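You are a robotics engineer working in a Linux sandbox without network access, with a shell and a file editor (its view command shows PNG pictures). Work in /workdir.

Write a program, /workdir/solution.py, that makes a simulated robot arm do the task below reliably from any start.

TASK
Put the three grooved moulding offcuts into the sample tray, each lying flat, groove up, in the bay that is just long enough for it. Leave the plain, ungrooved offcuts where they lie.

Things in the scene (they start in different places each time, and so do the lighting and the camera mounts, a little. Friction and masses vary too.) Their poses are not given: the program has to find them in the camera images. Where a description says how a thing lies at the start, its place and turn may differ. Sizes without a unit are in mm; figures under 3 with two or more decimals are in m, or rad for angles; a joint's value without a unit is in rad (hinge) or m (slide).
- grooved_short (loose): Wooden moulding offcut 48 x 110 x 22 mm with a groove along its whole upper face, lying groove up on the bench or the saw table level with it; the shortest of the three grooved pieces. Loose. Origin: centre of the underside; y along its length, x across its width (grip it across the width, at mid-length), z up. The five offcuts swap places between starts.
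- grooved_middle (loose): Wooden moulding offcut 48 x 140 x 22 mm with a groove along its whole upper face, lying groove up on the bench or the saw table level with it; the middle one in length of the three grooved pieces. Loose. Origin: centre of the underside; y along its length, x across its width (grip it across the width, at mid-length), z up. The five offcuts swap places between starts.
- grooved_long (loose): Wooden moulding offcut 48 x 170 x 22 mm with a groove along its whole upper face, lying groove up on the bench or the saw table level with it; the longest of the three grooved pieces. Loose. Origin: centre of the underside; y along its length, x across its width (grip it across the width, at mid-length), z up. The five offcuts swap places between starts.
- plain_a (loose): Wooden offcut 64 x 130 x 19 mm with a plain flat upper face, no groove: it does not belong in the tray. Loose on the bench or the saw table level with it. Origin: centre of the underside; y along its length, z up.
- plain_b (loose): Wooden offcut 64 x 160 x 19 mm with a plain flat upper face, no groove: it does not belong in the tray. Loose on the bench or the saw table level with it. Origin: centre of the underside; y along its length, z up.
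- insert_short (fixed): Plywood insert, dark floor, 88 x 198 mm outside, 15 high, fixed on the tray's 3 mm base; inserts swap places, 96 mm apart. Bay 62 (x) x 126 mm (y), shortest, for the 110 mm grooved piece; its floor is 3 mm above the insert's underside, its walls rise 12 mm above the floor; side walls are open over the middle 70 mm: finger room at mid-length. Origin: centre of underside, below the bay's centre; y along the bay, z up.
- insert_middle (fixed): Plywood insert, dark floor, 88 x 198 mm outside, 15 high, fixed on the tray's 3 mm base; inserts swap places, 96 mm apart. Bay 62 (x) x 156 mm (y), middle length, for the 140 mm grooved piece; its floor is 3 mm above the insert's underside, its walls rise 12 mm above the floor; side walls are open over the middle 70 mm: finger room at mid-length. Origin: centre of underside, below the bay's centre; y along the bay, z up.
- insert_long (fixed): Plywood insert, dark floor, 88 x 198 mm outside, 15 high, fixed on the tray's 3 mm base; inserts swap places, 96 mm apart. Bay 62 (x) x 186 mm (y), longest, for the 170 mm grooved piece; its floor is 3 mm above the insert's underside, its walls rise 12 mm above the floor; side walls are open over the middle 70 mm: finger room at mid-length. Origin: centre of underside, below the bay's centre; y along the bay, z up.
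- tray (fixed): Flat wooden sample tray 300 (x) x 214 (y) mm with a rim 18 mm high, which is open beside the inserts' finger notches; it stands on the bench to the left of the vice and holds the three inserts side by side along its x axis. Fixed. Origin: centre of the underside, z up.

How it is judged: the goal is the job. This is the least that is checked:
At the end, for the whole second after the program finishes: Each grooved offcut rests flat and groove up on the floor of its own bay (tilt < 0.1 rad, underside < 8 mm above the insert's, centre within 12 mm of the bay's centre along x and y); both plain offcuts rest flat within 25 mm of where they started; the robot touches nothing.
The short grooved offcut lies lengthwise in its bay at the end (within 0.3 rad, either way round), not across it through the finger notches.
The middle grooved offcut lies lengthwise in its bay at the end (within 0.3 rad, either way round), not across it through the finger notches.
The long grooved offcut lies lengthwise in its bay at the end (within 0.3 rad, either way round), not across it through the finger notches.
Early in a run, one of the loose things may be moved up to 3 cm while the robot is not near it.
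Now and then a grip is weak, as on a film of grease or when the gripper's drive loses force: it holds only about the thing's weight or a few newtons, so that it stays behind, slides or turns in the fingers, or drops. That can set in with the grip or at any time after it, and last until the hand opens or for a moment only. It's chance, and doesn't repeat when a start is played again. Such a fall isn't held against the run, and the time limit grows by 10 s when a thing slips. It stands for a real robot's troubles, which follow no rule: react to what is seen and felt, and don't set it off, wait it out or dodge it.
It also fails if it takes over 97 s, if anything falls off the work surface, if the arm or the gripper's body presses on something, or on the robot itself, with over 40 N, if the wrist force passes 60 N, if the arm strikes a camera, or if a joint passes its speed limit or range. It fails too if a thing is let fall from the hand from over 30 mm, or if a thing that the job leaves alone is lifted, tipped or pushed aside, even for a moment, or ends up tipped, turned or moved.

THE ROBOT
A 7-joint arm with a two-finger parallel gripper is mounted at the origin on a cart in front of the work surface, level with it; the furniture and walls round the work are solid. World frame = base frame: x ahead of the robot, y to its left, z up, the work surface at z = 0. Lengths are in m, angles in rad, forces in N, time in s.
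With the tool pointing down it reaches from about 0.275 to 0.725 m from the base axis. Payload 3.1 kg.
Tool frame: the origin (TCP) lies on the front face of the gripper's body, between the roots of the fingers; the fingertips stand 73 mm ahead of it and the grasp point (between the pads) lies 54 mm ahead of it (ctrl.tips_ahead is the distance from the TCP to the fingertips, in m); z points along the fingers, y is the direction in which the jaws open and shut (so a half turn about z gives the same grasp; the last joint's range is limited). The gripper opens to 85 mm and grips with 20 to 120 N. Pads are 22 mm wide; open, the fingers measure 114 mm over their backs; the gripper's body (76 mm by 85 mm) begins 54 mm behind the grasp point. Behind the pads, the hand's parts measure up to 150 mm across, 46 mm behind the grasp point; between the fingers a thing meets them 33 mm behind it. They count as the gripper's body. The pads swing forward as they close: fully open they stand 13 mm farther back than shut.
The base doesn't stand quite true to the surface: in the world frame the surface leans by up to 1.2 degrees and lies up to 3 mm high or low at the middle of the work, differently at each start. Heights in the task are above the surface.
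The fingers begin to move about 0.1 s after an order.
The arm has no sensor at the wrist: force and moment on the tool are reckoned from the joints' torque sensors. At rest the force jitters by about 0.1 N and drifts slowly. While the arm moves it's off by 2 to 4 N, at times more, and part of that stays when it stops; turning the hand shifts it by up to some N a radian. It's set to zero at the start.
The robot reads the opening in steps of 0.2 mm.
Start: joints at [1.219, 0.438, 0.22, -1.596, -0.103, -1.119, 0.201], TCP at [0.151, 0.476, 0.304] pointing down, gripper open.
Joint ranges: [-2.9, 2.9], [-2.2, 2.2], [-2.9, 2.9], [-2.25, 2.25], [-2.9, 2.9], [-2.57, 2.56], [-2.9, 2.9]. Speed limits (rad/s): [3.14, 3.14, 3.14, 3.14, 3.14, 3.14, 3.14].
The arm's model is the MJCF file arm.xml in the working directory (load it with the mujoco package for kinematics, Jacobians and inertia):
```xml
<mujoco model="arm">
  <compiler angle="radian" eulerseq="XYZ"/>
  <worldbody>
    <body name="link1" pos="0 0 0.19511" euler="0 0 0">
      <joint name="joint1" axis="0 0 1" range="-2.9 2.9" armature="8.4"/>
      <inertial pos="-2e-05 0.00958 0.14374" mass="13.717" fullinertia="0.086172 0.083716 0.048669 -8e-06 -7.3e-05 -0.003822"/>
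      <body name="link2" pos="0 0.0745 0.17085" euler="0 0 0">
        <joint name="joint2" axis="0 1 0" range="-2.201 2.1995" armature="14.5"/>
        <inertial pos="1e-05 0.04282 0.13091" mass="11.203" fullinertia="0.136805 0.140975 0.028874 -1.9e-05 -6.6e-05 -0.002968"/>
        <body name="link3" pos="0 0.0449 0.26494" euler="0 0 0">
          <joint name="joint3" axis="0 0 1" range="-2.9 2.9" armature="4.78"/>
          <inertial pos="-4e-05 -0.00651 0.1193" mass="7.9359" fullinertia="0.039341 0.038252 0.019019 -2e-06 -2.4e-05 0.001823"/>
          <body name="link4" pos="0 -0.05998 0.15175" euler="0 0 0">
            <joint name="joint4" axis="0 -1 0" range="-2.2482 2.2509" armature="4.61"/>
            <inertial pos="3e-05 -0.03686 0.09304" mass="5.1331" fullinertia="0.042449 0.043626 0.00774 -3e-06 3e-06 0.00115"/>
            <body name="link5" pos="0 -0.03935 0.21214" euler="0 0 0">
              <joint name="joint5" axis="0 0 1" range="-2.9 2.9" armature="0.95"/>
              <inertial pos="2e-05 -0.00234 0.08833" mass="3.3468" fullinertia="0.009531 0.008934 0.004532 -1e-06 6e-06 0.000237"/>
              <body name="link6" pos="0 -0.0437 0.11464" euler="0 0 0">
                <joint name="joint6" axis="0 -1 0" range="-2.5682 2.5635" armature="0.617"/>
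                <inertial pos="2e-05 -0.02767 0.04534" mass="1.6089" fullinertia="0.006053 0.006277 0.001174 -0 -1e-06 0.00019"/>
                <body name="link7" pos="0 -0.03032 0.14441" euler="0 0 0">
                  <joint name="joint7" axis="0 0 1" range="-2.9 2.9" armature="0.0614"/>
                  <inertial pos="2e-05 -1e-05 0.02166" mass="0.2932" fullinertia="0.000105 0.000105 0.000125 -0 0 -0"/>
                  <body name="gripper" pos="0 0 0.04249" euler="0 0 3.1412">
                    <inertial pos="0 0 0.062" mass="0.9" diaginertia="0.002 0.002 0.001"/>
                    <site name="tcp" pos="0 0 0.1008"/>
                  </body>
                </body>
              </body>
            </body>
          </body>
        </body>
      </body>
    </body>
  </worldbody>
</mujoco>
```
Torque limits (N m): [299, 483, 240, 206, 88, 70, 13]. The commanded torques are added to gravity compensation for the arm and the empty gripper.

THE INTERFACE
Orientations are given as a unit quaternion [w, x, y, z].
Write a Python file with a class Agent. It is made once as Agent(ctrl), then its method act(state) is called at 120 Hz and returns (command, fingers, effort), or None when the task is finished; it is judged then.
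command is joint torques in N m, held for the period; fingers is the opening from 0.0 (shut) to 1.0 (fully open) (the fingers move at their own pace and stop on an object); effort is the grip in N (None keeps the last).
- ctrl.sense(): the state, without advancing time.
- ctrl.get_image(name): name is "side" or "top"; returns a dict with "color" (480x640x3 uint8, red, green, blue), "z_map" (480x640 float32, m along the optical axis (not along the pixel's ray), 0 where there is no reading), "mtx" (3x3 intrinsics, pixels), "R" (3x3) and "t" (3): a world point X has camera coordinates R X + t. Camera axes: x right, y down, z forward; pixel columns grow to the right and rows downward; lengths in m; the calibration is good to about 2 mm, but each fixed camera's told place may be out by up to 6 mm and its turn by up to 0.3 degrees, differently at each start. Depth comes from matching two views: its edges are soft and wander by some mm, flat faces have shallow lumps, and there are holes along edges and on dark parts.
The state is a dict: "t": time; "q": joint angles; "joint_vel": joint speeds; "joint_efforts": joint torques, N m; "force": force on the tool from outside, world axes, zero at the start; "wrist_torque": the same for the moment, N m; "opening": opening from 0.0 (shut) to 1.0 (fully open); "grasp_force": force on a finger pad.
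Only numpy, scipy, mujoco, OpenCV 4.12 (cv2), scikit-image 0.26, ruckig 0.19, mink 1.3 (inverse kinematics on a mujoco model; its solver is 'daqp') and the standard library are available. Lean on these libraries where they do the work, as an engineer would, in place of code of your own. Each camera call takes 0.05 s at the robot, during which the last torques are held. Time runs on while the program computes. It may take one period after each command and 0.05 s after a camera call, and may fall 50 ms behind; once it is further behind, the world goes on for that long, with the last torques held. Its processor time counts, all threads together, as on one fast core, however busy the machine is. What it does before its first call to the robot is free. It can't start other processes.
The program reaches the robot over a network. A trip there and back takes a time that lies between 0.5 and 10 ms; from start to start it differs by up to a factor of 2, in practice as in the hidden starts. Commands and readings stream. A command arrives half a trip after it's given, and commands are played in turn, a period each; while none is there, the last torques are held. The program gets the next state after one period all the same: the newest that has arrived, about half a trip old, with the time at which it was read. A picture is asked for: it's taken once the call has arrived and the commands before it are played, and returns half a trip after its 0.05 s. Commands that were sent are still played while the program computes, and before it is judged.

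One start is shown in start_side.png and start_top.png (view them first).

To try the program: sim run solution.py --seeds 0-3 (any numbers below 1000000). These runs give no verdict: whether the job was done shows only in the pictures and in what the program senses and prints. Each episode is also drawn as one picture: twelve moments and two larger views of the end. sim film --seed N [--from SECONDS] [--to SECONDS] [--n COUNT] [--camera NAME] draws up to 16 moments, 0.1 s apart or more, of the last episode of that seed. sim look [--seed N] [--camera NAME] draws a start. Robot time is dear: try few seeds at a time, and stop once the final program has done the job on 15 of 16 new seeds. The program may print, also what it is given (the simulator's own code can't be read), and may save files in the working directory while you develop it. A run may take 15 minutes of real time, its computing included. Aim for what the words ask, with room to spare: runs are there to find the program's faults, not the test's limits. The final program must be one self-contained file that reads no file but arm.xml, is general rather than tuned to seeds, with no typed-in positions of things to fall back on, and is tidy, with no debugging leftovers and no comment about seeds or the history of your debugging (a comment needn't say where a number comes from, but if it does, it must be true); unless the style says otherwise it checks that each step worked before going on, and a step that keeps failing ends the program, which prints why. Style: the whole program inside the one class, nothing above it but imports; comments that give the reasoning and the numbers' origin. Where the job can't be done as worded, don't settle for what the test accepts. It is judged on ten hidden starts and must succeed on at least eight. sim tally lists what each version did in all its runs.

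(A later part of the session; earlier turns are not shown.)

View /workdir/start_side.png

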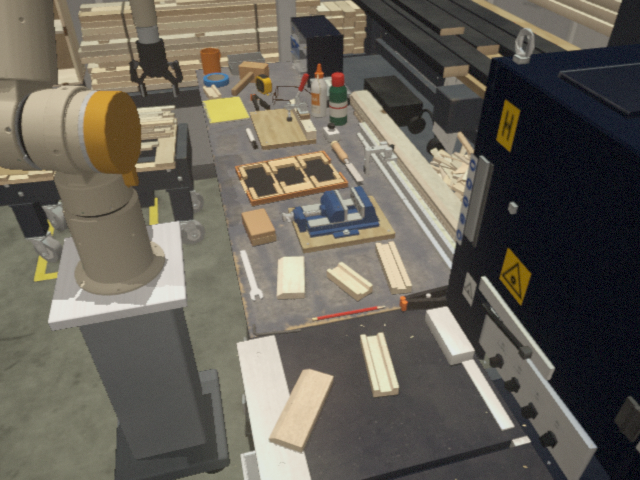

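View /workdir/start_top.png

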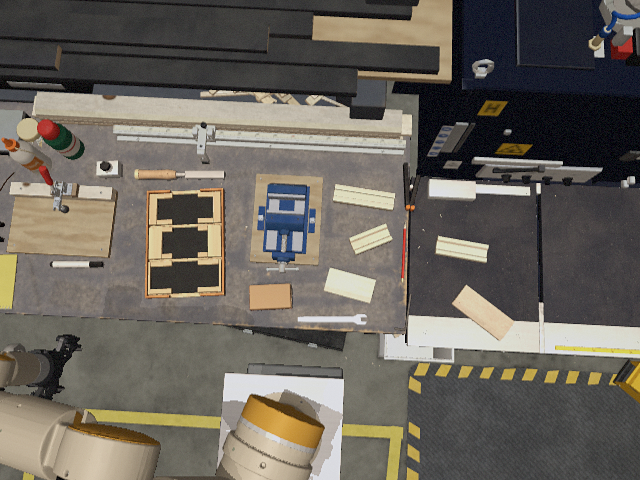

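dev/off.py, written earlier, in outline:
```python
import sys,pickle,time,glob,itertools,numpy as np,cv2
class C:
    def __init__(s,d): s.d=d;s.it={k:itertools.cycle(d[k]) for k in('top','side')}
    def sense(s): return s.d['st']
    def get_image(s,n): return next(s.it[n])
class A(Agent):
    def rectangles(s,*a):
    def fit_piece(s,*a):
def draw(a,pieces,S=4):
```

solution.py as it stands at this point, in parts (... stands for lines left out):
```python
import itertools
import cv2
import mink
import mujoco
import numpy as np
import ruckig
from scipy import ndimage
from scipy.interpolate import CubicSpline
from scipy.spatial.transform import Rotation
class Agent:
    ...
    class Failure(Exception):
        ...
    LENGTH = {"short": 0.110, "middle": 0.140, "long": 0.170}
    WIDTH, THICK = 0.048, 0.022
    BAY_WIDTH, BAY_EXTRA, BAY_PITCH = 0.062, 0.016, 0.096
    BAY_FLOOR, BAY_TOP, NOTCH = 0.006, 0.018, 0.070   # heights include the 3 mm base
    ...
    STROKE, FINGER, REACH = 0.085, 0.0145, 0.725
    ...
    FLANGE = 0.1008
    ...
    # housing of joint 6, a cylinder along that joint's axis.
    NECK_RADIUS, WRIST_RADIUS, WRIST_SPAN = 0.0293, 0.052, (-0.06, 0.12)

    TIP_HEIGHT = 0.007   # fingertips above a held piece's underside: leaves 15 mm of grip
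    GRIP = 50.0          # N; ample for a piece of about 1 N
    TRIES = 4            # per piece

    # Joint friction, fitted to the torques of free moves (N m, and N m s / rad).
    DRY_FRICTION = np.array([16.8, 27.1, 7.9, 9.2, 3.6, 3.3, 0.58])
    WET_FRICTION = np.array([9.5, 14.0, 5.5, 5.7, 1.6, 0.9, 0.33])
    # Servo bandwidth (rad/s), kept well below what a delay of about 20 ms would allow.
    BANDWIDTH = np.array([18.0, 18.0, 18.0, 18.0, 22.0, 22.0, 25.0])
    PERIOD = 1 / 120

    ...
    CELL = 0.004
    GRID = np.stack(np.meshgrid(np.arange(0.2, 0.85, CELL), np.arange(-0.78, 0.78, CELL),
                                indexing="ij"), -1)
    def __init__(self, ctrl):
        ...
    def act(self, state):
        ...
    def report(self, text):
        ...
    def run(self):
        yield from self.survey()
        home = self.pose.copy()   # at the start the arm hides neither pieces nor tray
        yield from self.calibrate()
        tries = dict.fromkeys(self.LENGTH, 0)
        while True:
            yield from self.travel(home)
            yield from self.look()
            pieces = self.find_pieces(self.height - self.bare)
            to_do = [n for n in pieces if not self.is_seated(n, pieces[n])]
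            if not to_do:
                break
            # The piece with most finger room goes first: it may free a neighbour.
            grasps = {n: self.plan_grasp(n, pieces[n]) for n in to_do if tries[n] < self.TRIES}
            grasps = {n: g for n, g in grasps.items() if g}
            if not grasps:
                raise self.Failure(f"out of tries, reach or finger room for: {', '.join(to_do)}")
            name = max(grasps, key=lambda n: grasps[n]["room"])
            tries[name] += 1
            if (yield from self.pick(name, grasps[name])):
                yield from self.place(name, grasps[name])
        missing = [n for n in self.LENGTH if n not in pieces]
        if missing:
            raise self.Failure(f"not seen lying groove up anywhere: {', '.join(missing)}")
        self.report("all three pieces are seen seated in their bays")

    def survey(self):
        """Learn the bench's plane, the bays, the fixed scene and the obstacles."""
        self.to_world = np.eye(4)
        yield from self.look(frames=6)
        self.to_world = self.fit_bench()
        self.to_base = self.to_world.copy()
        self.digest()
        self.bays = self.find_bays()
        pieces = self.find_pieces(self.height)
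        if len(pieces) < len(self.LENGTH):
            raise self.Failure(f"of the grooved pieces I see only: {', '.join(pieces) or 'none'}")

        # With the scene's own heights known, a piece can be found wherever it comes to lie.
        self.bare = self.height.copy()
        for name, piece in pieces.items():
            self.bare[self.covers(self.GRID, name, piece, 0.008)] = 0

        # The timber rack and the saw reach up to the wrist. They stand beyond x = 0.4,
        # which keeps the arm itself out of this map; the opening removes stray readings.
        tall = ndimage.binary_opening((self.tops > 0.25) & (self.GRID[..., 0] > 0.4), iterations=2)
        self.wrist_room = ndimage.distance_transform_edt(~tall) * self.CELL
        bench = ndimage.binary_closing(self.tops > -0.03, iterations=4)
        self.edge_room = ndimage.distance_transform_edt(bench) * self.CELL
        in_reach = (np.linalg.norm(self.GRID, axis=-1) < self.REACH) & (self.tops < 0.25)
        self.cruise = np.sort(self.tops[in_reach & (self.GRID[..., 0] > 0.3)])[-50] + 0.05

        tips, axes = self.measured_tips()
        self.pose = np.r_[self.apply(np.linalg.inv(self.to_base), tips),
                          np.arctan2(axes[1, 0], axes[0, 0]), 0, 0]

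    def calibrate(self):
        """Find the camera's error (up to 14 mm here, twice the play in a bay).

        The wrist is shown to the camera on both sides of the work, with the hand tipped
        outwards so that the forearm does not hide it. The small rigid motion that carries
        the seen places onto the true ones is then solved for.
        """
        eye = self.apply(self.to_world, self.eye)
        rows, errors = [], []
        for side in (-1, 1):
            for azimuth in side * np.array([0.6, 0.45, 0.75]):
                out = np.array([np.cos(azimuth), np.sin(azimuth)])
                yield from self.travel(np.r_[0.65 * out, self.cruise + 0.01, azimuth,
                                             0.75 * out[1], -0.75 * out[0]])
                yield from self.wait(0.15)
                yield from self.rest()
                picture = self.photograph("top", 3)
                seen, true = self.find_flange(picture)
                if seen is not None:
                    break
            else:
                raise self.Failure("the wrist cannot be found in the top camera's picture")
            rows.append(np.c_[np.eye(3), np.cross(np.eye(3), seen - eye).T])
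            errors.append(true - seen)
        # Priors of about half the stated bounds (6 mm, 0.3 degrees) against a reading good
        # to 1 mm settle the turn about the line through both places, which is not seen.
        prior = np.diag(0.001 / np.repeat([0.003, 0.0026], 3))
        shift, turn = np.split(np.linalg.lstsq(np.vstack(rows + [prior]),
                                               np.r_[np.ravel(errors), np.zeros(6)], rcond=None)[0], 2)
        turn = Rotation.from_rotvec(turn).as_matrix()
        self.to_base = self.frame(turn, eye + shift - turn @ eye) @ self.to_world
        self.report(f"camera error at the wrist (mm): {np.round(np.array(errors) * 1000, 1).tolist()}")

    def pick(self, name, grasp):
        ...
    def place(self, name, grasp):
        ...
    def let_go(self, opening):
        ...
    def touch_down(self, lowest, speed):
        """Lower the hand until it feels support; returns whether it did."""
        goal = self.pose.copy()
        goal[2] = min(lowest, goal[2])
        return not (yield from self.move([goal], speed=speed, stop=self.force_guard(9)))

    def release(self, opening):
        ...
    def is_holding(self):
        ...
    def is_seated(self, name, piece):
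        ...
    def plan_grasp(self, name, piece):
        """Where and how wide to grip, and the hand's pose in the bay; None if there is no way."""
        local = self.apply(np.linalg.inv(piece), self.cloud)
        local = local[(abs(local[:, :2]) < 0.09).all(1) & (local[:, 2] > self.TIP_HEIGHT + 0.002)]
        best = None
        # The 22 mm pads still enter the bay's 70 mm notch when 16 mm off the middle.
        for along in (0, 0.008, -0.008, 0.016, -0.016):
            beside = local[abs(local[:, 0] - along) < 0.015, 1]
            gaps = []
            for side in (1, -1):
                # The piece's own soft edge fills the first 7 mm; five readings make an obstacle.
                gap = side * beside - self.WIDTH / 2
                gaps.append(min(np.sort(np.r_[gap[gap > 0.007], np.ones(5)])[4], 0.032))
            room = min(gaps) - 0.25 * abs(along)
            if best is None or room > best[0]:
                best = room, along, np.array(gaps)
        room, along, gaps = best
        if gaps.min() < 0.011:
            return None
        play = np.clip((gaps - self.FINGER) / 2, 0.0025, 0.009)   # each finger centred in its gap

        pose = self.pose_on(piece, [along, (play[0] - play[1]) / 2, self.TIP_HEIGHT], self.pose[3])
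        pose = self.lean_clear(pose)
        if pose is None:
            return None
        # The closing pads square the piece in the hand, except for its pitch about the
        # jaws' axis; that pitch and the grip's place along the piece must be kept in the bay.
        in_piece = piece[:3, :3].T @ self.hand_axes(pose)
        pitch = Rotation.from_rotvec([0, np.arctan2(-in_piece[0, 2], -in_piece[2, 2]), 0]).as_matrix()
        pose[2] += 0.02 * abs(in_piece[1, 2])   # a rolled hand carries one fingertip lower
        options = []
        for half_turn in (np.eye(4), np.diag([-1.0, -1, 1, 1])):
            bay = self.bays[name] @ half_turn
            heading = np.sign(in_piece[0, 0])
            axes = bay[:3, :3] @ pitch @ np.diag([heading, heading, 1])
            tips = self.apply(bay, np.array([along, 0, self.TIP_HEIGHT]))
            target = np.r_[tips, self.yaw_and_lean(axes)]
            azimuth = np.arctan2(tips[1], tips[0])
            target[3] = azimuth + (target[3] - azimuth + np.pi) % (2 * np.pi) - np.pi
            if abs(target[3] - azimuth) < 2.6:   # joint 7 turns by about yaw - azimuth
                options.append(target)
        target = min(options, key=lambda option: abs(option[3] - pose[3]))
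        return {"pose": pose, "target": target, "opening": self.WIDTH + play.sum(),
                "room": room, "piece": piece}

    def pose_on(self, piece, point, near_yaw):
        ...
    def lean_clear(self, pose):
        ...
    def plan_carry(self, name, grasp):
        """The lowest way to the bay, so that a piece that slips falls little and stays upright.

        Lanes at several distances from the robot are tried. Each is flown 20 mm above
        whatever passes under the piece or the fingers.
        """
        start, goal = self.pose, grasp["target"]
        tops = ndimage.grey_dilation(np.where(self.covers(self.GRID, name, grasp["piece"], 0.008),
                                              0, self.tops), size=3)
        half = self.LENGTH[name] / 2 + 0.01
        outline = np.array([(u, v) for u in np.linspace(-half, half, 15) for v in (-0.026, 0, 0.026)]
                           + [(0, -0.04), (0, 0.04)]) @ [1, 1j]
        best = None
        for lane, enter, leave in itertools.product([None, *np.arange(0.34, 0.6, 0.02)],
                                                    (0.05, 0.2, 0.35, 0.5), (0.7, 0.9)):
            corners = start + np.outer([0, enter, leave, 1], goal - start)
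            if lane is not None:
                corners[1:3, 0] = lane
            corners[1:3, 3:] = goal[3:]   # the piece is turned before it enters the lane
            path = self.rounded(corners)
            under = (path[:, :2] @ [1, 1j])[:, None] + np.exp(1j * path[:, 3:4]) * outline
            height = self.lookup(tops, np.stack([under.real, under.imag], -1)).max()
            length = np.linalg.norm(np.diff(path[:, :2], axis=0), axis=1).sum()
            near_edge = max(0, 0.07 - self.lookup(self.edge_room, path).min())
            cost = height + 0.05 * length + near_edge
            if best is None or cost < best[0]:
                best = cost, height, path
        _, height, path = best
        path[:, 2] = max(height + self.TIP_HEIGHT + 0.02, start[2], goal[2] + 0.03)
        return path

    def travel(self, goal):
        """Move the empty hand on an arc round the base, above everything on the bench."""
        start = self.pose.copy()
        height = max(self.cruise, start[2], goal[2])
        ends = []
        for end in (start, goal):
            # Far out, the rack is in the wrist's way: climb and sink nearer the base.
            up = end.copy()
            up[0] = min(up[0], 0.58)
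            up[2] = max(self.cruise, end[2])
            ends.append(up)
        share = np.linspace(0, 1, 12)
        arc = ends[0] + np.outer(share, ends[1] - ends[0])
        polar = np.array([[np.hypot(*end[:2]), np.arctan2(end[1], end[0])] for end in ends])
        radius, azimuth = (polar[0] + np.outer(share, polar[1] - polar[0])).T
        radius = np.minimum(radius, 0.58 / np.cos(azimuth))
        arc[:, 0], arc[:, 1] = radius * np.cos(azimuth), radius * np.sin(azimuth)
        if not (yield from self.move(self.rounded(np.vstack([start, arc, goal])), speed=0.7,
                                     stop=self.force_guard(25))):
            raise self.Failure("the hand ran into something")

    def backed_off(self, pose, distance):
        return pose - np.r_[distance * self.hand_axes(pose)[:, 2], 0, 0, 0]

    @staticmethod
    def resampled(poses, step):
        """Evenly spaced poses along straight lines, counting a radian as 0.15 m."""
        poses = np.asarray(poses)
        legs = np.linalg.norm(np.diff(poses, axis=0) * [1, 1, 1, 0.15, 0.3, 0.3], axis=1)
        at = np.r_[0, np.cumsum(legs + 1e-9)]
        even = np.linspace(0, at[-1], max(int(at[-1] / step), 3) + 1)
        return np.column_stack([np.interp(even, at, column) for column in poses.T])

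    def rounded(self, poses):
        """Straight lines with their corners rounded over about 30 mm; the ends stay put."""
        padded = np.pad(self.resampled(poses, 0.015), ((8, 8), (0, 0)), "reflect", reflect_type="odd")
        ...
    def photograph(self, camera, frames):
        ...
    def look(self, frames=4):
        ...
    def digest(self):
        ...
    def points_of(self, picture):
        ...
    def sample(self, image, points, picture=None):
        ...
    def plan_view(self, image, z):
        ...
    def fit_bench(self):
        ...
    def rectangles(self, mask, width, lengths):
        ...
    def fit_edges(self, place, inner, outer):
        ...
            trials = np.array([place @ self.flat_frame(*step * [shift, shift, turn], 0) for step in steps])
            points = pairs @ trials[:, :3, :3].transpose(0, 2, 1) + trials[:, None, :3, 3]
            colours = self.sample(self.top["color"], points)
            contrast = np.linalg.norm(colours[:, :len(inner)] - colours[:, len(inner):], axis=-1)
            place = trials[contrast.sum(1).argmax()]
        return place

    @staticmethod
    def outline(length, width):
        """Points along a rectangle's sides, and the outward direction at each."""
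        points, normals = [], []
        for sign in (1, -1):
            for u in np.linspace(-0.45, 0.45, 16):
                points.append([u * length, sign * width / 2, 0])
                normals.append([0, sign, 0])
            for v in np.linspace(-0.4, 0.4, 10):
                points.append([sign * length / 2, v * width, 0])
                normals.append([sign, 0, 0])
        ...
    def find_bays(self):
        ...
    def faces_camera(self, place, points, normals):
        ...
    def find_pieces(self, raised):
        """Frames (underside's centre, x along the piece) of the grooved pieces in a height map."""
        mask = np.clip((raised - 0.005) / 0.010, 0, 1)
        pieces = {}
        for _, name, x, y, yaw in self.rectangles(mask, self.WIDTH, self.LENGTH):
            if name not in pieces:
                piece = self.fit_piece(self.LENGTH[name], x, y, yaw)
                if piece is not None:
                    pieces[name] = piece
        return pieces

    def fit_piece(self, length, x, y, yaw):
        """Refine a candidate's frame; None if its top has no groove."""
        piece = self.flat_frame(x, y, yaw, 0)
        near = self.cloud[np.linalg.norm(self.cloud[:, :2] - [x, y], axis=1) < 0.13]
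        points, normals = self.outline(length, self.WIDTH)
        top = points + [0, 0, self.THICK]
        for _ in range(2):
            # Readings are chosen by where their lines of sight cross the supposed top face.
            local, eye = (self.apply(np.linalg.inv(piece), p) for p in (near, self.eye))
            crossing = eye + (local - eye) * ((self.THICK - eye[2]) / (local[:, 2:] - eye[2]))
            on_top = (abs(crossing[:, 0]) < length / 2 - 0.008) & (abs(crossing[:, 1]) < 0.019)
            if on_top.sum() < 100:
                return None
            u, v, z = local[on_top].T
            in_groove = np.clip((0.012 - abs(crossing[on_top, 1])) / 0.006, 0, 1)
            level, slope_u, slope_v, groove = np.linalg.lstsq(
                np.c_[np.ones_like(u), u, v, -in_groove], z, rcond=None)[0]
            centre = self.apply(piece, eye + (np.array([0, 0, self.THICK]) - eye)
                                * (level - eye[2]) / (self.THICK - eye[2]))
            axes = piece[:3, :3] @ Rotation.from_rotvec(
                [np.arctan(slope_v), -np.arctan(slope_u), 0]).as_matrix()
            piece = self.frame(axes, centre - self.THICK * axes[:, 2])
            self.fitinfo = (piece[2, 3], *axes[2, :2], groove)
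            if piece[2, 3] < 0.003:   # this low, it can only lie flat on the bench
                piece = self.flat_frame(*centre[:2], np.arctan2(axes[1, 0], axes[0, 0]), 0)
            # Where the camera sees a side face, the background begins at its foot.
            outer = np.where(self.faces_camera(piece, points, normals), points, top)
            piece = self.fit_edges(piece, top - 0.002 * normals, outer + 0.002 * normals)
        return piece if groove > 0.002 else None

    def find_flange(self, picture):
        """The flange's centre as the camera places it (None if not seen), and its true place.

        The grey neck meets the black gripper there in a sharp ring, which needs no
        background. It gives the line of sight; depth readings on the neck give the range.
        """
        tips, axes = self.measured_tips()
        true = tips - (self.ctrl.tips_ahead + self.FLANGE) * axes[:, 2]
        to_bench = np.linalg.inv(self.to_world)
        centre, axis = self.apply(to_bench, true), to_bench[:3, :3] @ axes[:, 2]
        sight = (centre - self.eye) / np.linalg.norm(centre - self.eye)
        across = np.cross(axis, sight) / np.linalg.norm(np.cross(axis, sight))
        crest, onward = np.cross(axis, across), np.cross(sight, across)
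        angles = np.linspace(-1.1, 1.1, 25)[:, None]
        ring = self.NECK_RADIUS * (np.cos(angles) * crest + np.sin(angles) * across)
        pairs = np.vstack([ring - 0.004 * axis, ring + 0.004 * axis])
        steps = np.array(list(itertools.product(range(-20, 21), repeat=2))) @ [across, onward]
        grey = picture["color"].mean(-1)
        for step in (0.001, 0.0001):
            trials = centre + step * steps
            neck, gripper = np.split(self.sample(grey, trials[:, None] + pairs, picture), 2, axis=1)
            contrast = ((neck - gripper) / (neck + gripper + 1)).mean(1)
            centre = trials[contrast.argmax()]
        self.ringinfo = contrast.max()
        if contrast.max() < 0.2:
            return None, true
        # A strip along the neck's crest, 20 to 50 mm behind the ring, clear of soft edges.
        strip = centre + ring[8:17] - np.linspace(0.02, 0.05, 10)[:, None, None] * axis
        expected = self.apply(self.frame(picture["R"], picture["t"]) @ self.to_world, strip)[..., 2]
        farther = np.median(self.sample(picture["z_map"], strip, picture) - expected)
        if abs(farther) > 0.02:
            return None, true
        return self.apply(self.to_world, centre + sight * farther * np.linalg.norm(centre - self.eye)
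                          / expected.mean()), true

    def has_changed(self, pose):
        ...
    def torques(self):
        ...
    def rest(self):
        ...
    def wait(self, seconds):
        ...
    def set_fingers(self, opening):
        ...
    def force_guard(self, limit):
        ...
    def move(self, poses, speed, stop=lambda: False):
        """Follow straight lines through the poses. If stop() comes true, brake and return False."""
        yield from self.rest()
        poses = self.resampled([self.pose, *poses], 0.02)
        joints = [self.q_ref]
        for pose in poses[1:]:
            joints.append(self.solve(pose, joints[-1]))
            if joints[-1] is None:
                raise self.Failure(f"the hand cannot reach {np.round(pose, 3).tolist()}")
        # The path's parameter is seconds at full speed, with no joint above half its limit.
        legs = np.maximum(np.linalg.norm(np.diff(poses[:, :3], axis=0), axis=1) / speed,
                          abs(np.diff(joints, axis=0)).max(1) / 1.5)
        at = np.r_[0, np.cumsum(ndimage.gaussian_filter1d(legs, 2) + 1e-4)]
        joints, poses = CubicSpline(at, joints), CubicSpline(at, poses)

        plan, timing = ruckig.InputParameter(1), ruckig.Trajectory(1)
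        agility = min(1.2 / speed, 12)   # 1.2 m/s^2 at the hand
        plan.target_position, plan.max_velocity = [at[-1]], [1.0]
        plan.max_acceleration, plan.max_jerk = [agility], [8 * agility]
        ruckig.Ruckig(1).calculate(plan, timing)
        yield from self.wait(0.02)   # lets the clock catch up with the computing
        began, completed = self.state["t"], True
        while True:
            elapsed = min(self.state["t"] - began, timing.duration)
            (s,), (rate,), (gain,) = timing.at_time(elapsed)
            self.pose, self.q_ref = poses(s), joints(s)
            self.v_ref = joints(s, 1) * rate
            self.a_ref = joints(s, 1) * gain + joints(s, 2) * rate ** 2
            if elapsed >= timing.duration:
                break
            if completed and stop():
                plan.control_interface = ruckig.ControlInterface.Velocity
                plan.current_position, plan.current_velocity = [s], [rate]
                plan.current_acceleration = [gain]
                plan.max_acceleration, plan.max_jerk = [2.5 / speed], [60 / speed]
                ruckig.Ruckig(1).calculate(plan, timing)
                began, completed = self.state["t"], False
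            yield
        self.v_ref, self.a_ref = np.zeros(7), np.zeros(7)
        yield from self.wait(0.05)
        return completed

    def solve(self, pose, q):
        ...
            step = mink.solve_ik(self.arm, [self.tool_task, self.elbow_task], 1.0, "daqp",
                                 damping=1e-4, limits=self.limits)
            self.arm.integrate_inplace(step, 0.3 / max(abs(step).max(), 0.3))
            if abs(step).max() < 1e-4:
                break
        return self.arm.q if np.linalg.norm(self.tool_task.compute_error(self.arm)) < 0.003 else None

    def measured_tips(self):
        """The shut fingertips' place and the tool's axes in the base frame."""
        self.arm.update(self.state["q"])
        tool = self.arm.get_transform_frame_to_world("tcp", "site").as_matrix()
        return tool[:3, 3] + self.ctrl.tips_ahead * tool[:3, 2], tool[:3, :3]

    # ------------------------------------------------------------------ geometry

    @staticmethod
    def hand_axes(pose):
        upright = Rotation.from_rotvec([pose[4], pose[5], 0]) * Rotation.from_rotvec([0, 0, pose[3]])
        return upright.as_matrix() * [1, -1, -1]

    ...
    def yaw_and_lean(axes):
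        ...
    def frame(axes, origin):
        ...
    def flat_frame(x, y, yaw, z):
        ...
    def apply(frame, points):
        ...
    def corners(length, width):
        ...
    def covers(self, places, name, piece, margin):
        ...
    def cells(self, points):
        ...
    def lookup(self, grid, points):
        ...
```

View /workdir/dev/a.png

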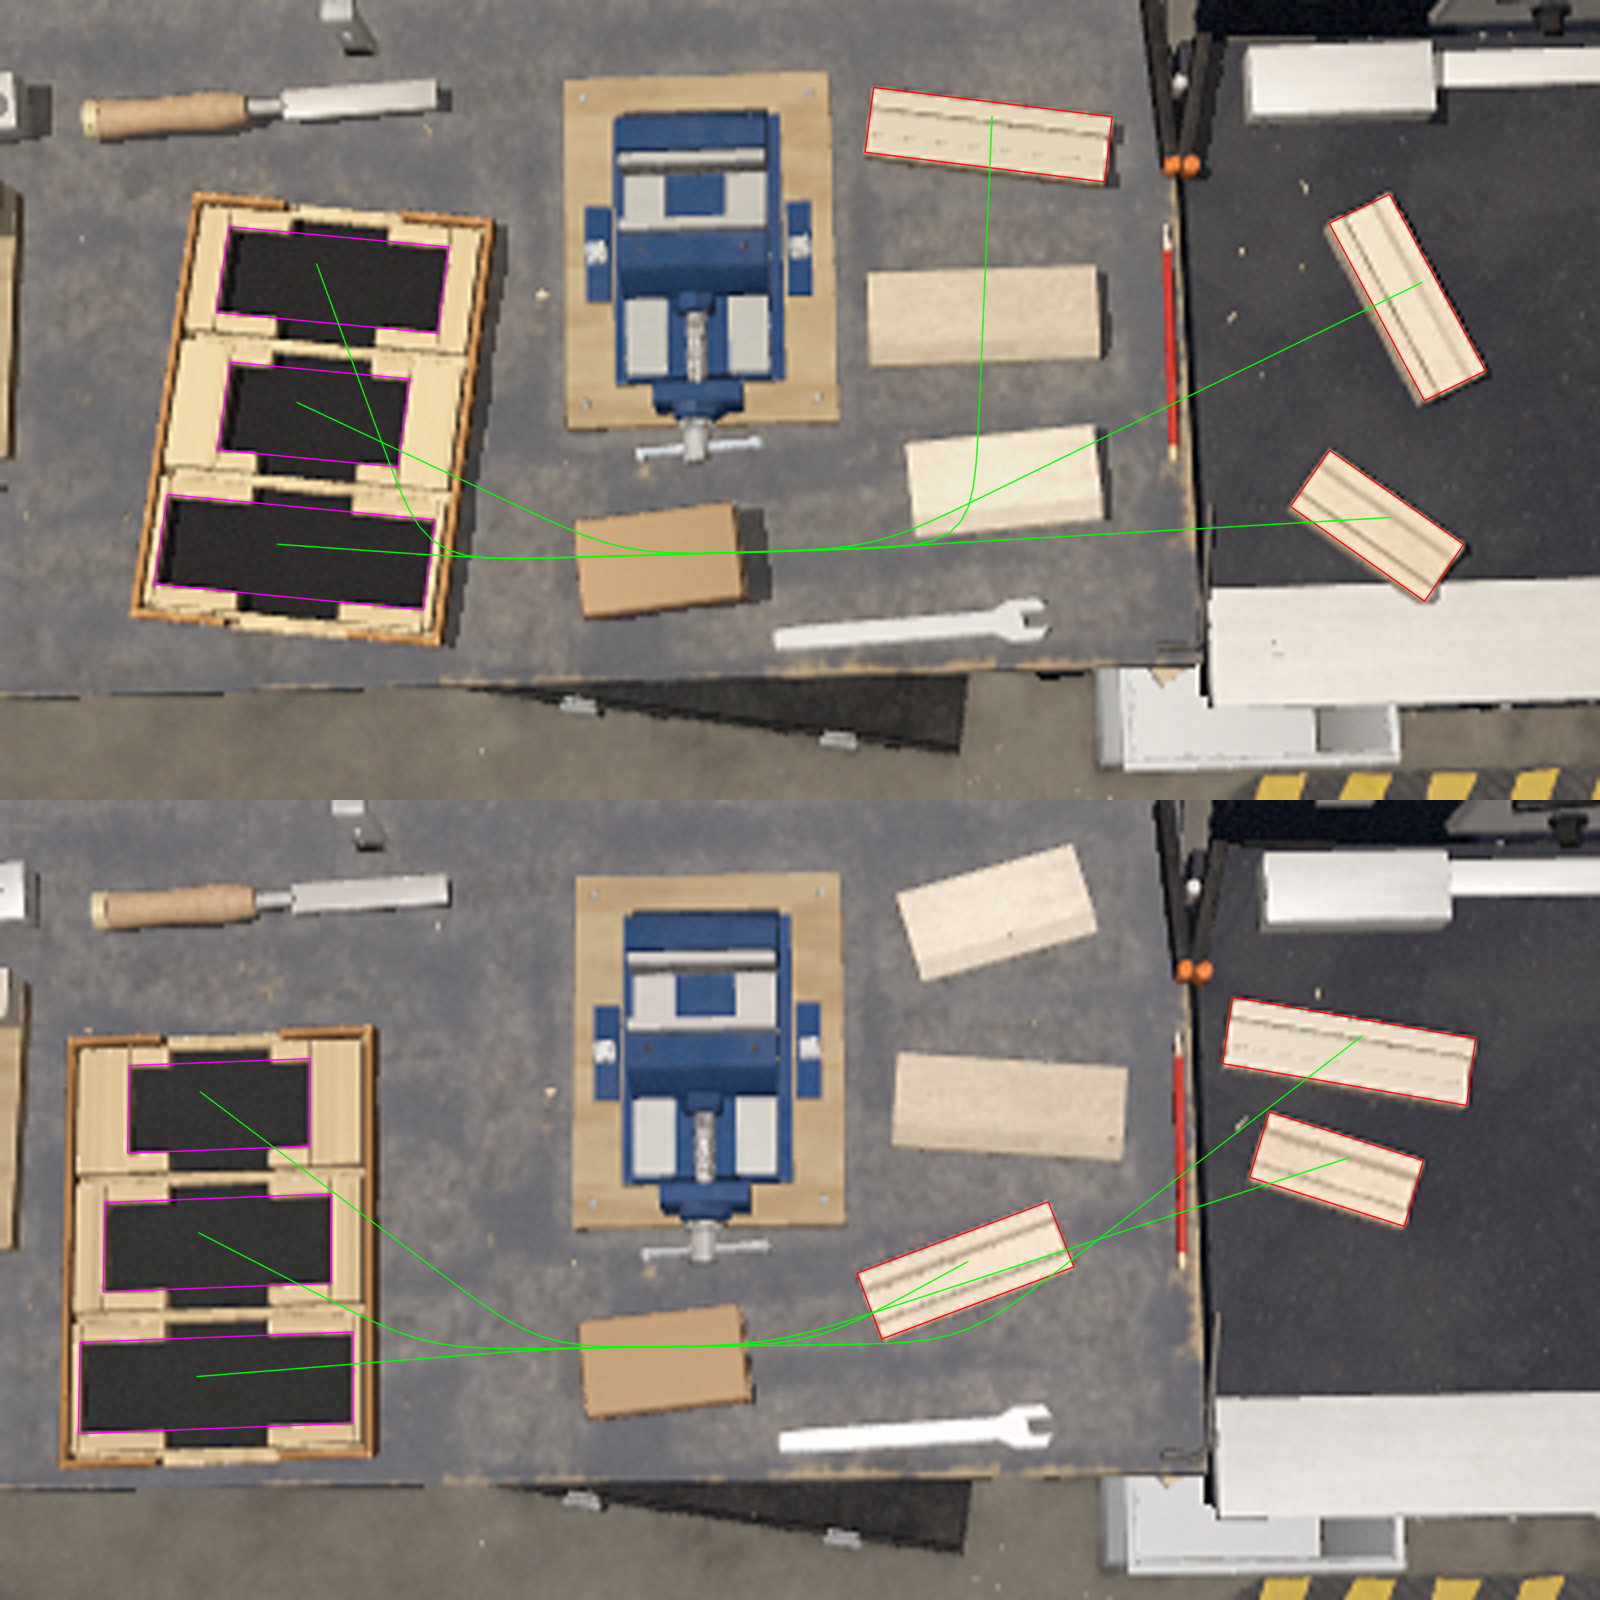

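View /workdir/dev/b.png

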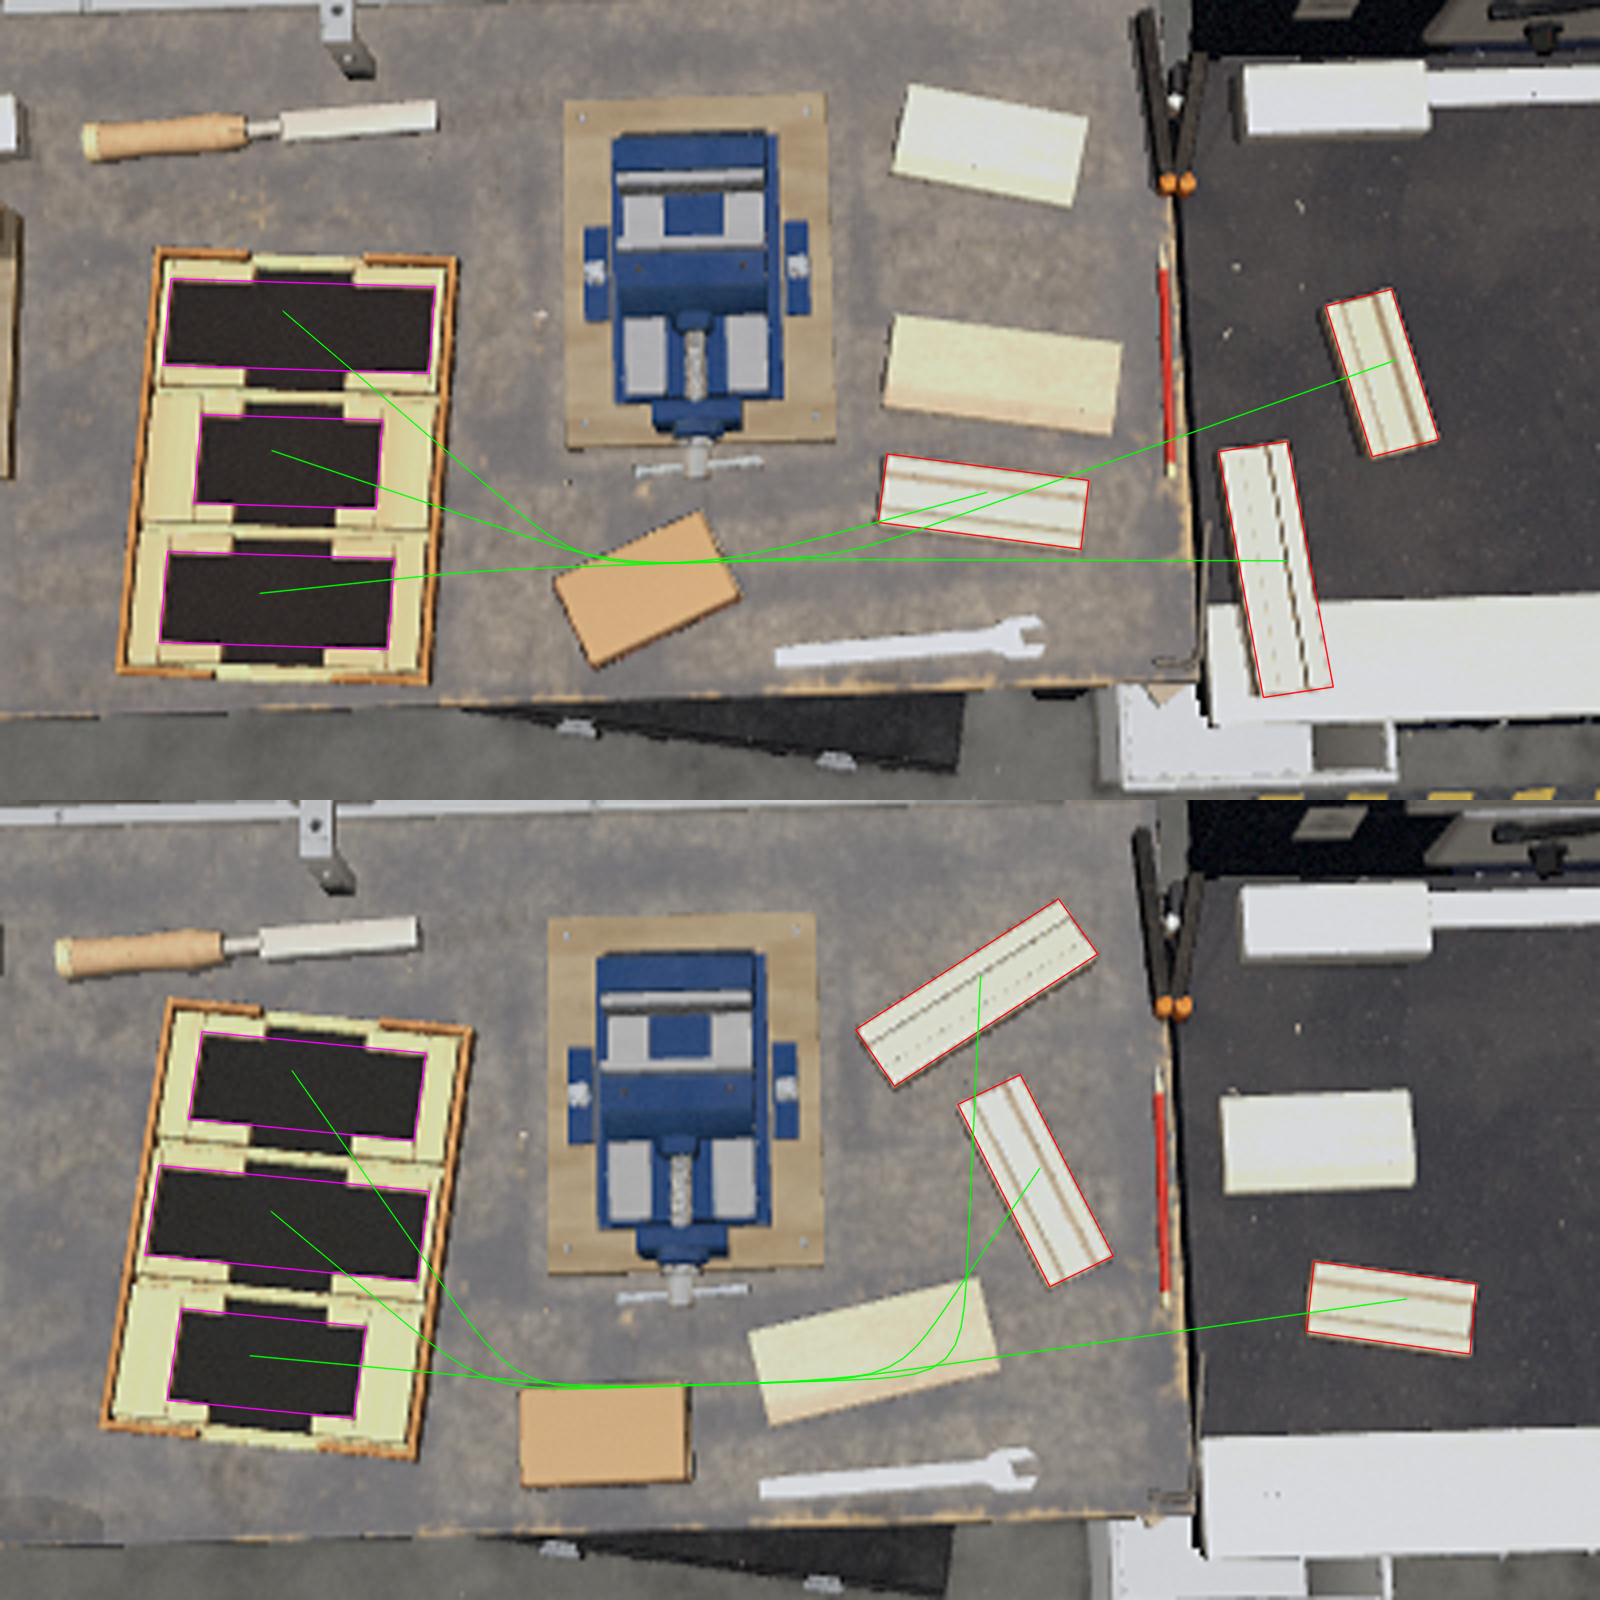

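```bash
cd /workdir; python3 - <<'E'
s=open('solution.py').read()
s=s.replace('''            if name not in pieces:
                piece =''','''            taken = any(self.covers(np.array([x, y]), n, p, 0) for n, p in pieces.items())
            if name not in pieces and not taken:
                piece =''')
s=s.replace('''z, rcond=None)[0]
            centre =''','''z, rcond=None)[0]
            level += 0.002   # soft edges make the narrow rails of pieces on the bench read this low
            centre =''')
s=s.replace("if piece[2, 3] < 0.003:   # this","if piece[2, 3] < 0.004:   # this")
s=s.replace('''            height = self.lookup(tops, np.stack([under.real, under.imag], -1)).max()
''','''            below = self.lookup(tops, np.stack([under.real, under.imag], -1)).max(1)
''').replace('''            cost = height + 0.05 * length + near_edge
''','''            cost = below.max() + near_edge + 0.04 * length * (1 + np.mean(below > 0.012))
''').replace("best = cost, height, path","best = cost, below.max(), path")
open('solution.py','w').write(s)
E
cat > dev/w.py <<'E'
import numpy as np,pickle
ns={};exec(open('solution.py').read(),ns);Base=ns['Agent']
np.set_printoptions(precision=1,suppress=True,linewidth=200)
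class Agent(Base):
    def __init__(s,c):
        s.log=[];s.looks=[];s.sides=[];super().__init__(c)
    def act(s,st):
        try: r=super().act(st)
        except Exception:
            s.dump();raise
        if r is None: s.dump()
        else: s.log.append(np.r_[st['t'],s.q_ref,s.v_ref,st['q'],r[0],st['force'],st['opening'],st['grasp_force'],r[1],getattr(s,'pose',np.zeros(6)),st['wrist_torque']])
        return r
    def dump(s):
        n='dev/r%d.pkl'%(abs(s.top['t'][0])*1e6%100000);print(n)
        pickle.dump(dict(log=np.array(s.log),looks=s.looks,to_world=s.to_world,to_base=s.to_base,bays=s.bays,bare=s.bare),open(n,'wb'))
    def find_flange(s,p):
        r=super().find_flange(p);print('   ring %.2f'%s.ringinfo);return r
    def has_changed(s,p):
        r=yield from super().has_changed(p);print('   change',s.changeinfo,'grasp',p*1e3);return r
    def fit_piece(s,*a):
        s.fitinfo=None;r=super().fit_piece(*a)
        if r is None or s.fitinfo[0]>.003: print('      fit',np.array(a)*1e3,np.array(s.fitinfo or 0)*1e3,r is not None)
        return r
    def find_pieces(s,h):
        r=super().find_pieces(h);s.looks.append((s.state['t'],s.top,r));o=[]
        for n,p in r.items():
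            l=np.linalg.inv(s.bays[n])@p
            o.append('%s BAY %s yaw %.3f'%(n,l[:3,3]*1e3,np.arctan(l[1,0]/l[0,0])) if np.linalg.norm(l[:2,3])<.03 else '%s %s'%(n,p[:3,3]*1e3))
        print('   look %.1f'%s.state['t'],*o);return r
E
sim run dev/w.py --seeds 0
```

```text
seed 0: ran (2.21 s, 0.52 s of it while the program computed)
  peaks (forces smoothed over 0.04 s; joint_speed as a share of its limit): {'wrist_N': 0.58, 'joint_speed': 0.01}
  printed:
       look 0.0 short [ 509.3 -214.8    0. ] long [ 562.  -419.4    0. ] middle [ 414.4 -176.2    0. ]
    Stopped at 0.9 s: the hand cannot reach [0.551, -0.331, 0.149, -0.54, -0.41, -0.599]
    dev/r72943.pkl
seed 0 drawn, picture: /workdir/pics/film_8_0.png
1 run
```

```bash
cd /workdir; python3 - <<'E'
s=open('solution.py').read()
def rep(a,b):
    global s
    assert s.count(a)==1,a
    s=s.replace(a,b)
rep('''            for azimuth in side * np.array([0.6, 0.45, 0.75]):
                out = np.array([np.cos(azimuth), np.sin(azimuth)])
                yield from self.travel(np.r_[0.65 * out, self.cruise + 0.01, azimuth,
                                             0.75 * out[1], -0.75 * out[0]])
''','''            for azimuth in side * np.array([0.6, 0.45, 0.75]):
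                yield from self.swing(self.SHOW_WRIST + [azimuth, 0, 0, 0, 0, 0, 0])
''')
rep('''        yield from self.calibrate()
''','''        yield from self.calibrate()
''')
rep('''        eye = self.apply(self.to_world, self.eye)
        rows,''','''        eye, start = self.apply(self.to_world, self.eye), self.q_ref
        rows,''')
rep('''        self.report(f"camera error''','''        yield from self.swing(start)
        self.report(f"camera error''')
rep('''            yield from self.travel(home)
            yield from self.look()
''','''            yield from self.look()
''')
rep('''                yield from self.place(name, grasps[name])
''','''                yield from self.place(name, grasps[name])
            yield from self.travel(home)
''')
rep('''    # Joint friction,''','''    # Joint angles, but for the first, that tip the hand 0.8 rad outwards, 0.19 m above the bench.
    SHOW_WRIST = np.array([0.1, 0.6, 0.0, -2.0, 0.0, 0.26, 0.0])

    # Joint friction,''')
rep('''
        tips, axes = self.measured_tips()
        self.pose = np.r_[self.apply(np.linalg.inv(self.to_base), tips),
                          np.arctan2(axes[1, 0], axes[0, 0]), 0, 0]
''','')
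rep('''        tips, axes = self.measured_tips()
        true = tips - (self.ctrl.tips_ahead + self.FLANGE) * axes[:, 2]
''','''        tool = self.tool_at(self.state["q"])
        true = tool[:3, 3] - self.FLANGE * tool[:3, 2]
''')
rep("to_bench[:3, :3] @ axes[:, 2]","to_bench[:3, :3] @ tool[:3, 2]")
rep('''        # The path's parameter is seconds at full speed, with no joint above half its limit.
        legs = np.maximum(np.linalg.norm(np.diff(poses[:, :3], axis=0), axis=1) / speed,
''','''        return (yield from self.follow(joints, speed, stop))

    def swing(self, q):
        """Move in joint space, which takes the wrist safely through its straight position."""
        yield from self.rest()
        if not (yield from self.follow(np.linspace(self.q_ref, q, 20), 0.8, self.force_guard(25))):
            raise self.Failure("the hand ran into something")

    def follow(self, joints, speed, stop):
        # The path's parameter is seconds at full speed, with no joint above half its limit.
        places = [self.tool_at(q)[:3, 3] for q in joints]
        legs = np.maximum(np.linalg.norm(np.diff(places, axis=0), axis=1) / speed,
''')
rep("joints, poses = CubicSpline(at, joints), CubicSpline(at, poses)","joints = CubicSpline(at, joints)")
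rep("self.pose, self.q_ref = poses(s), joints(s)","self.q_ref = joints(s)")
rep(s[s.index("    def measured_tips"):s.index("    # ------------------------------------------------------------------ geometry")],'''    def tool_at(self, q):
        self.arm.update(q)
        return self.arm.get_transform_frame_to_world("tcp", "site").as_matrix()

    @property
    def pose(self):
        """The commanded hand pose. Its yaw follows joints 1 and 7 beyond a half turn."""
        tool = np.linalg.inv(self.to_base) @ self.tool_at(self.q_ref)
        pose = np.r_[tool[:3, 3] + self.ctrl.tips_ahead * tool[:3, 2],
                     self.yaw_and_lean(tool[:3, :3] * [1, -1, -1])]
        pose[3] = self.unwrapped(pose[3], self.q_ref[0] - self.q_ref[6])
        return pose

''')
rep("target[3] = azimuth + (target[3] - azimuth + np.pi) % (2 * np.pi) - np.pi","target[3] = self.unwrapped(target[3], azimuth)")
rep('''    @staticmethod
    def frame(''','''    @staticmethod
    def unwrapped(angle, near):
        return near + (angle - near + np.pi) % (2 * np.pi) - np.pi

    @staticmethod
    def frame(''')
s=s.replace("self.pose.copy()","self.pose")
rep("        height = max(self.cruise, start[2], goal[2])\n","")
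open('solution.py','w').write(s)
E
sed -i "s/getattr(s,'pose',np.zeros(6))/np.zeros(6)/" dev/w.py
cat > dev/kin.py <<'E'
# kinematic dry run: perfect tracking, static pictures
import sys;sys.path.insert(0,'dev')
from off import *
class K(Agent):
    def follow(s,j,speed,stop):
        j=np.array(j);t0=s.state['t'];vs=[];acc=[]
        g=super().follow(j,speed,lambda:False)
        for _ in g: vs.append(s.v_ref);acc.append(s.a_ref);yield
        T=np.array([(lambda t:t[:3,3]+.0726*t[:3,2])(s.tool_at(q)) for q in j])
        print('  %.2fs'%(s.state['t']-t0),'to',s.pose,'minz %.3f maxv %.2f maxa %.1f'%(T[:,2].min(),abs(np.array(vs)).max(),abs(np.array(acc)).max()),'qmax',abs(j).max(0).round(1));return True
    def find_flange(s,p): return np.array([.4,s.q_ref[0],.3]),np.array([.4,s.q_ref[0],.3])
    def is_holding(s): return True
    def is_seated(s,n,p): return n in s.done
    def place(s,n,g): s.done.add(n);yield from super().place(n,g)
for f in sys.argv[1:]:
    a=K(C(pickle.load(open(f,'rb'))));a.done=set();st=dict(a.state)
    while a.act(st) is not None: st=dict(st,t=st['t']+1/120,q=a.q_ref)
E
OMP_NUM_THREADS=1 python3 dev/kin.py dev/cap0.pkl
```

```text
  2.20s to [ 0.557 -0.362  0.184 -0.493 -0.397 -0.7  ] minz 0.162 maxv 1.35 maxa 2.2 qmax [1.2 0.6 0.2 2.  0.1 1.1 0.2]
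  1.79s to [ 0.542  0.388  0.172  0.704  0.502 -0.607] minz 0.179 maxv 1.30 maxa 2.0 qmax [0.7 0.6 0.  2.  0.  0.3 0. ]
  1.79s to [ 0.151  0.477  0.22   1.264 -0.028  0.01 ] minz 0.162 maxv 1.50 maxa 2.2 qmax [1.2 0.6 0.2 2.  0.1 1.1 0.2]
  6.1 s  camera error at the wrist (mm): [[0.0, 0.0, 0.0], [0.0, 0.0, 0.0]]
  2.64s to [ 0.371 -0.438  0.057  0.908 -0.     0.   ] minz 0.050 maxv 1.38 maxa 10.1 qmax [1.3 0.9 0.2 1.6 0.1 1.1 1.7]
  1.12s to [ 0.371 -0.438  0.007  0.908 -0.     0.   ] minz -0.000 maxv 0.11 maxa 1.1 qmax [0.8 1.  0.  1.4 0.  0.9 1.7]
  0.57s to [ 0.371 -0.438  0.042  0.908  0.    -0.   ] minz -0.000 maxv 0.26 maxa 2.2 qmax [0.8 1.  0.  1.4 0.  0.8 1.7]
  2.65s to [ 0.47   0.291  0.069  1.446 -0.    -0.   ] minz 0.035 maxv 1.83 maxa 15.2 qmax [0.8 0.9 0.  2.2 0.  0.9 2.2]
  0.61s to [ 0.47   0.291  0.033  1.446 -0.    -0.   ] minz 0.038 maxv 0.24 maxa 2.1 qmax [0.6 0.9 0.  1.5 0.  0.8 0.8]
  2.16s to [ 0.47   0.291  0.005  1.446 -0.    -0.   ] minz 0.010 maxv 0.03 maxa 0.3 qmax [0.6 0.9 0.  1.5 0.  0.8 0.8]
 16.3 s  short piece met nothing -8.0 mm from the bay's floor
  0.60s to [ 0.47   0.291  0.045  1.446 -0.    -0.   ] minz 0.010 maxv 0.30 maxa 2.3 qmax [0.6 0.9 0.  1.5 0.  0.8 0.8]
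  1.52s to [ 0.151  0.477  0.22   1.264 -0.028  0.01 ] minz 0.050 maxv 1.50 maxa 10.6 qmax [1.4 0.9 0.  1.5 0.  1.1 0.8]
  2.62s to [ 0.529 -0.471  0.057  0.422  0.    -0.   ] minz 0.050 maxv 1.64 maxa 15.9 qmax [1.4 1.2 0.  1.5 0.  1.4 1.1]
  1.12s to [ 0.529 -0.471  0.007  0.422 -0.    -0.   ] minz 0.000 maxv 0.10 maxa 1.0 qmax [0.7 1.3 0.  0.6 0.  1.3 1.1]
  0.57s to [ 0.529 -0.471  0.042  0.422 -0.    -0.   ] minz 0.000 maxv 0.22 maxa 1.9 qmax [0.7 1.3 0.  0.6 0.  1.3 1.1]
  3.00s to [ 0.565  0.279  0.071  1.446 -0.    -0.   ] minz 0.035 maxv 1.91 maxa 14.6 qmax [0.7 1.3 0.  2.1 0.  1.3 1.6]
  0.62s to [ 0.565  0.279  0.033  1.446 -0.    -0.   ] minz 0.038 maxv 0.22 maxa 1.9 qmax [0.5 1.  0.  1.2 0.  1.  0.9]
  2.16s to [ 0.565  0.279  0.005  1.446 -0.    -0.   ] minz 0.010 maxv 0.03 maxa 0.2 qmax [0.5 1.1 0.  1.2 0.  1.  0.9]
 29.4 s  middle piece met nothing -8.0 mm from the bay's floor
  0.60s to [ 0.565  0.279  0.045  1.446 -0.    -0.   ] minz 0.010 maxv 0.26 maxa 2.1 qmax [0.5 1.1 0.  1.2 0.  1.  0.9]
  1.61s to [ 0.151  0.477  0.22   1.264 -0.028  0.01 ] minz 0.050 maxv 1.48 maxa 11.8 qmax [1.4 1.  0.  1.5 0.  1.1 0.9]
  2.24s to [ 0.654 -0.184  0.057  1.41  -0.005 -0.019] minz 0.056 maxv 1.43 maxa 14.7 qmax [1.4 1.1 0.  1.5 0.  1.1 1.6]
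  1.12s to [ 0.655 -0.184  0.007  1.41  -0.005 -0.019] minz 0.006 maxv 0.10 maxa 1.0 qmax [0.2 1.2 0.  0.9 0.  1.1 1.6]
  0.57s to [ 0.655 -0.184  0.042  1.41  -0.005 -0.019] minz 0.006 maxv 0.23 maxa 1.9 qmax [0.2 1.2 0.  0.9 0.  1.1 1.6]
  2.47s to [ 0.375  0.303  0.069  1.446 -0.002  0.   ] minz 0.041 maxv 1.71 maxa 12.5 qmax [0.8 1.1 0.  2.1 0.  1.1 1.7]
  0.60s to [ 0.375  0.303  0.033  1.446 -0.002  0.   ] minz 0.038 maxv 0.28 maxa 2.4 qmax [0.8 0.8 0.  1.8 0.  0.7 0.7]
  2.15s to [ 0.375  0.303  0.005  1.446 -0.002  0.   ] minz 0.010 maxv 0.03 maxa 0.3 qmax [0.8 0.8 0.  1.8 0.  0.6 0.7]
 41.5 s  long piece met nothing -8.0 mm from the bay's floor
  0.59s to [ 0.375  0.303  0.045  1.446 -0.002  0.   ] minz 0.010 maxv 0.34 maxa 2.7 qmax [0.8 0.8 0.  1.8 0.  0.6 0.7]
  1.42s to [ 0.151  0.477  0.22   1.264 -0.028  0.01 ] minz 0.050 maxv 1.41 maxa 13.3 qmax [1.4 0.7 0.  1.8 0.  1.1 0.7]
 44.0 s  all three pieces are seen seated in their bays
```

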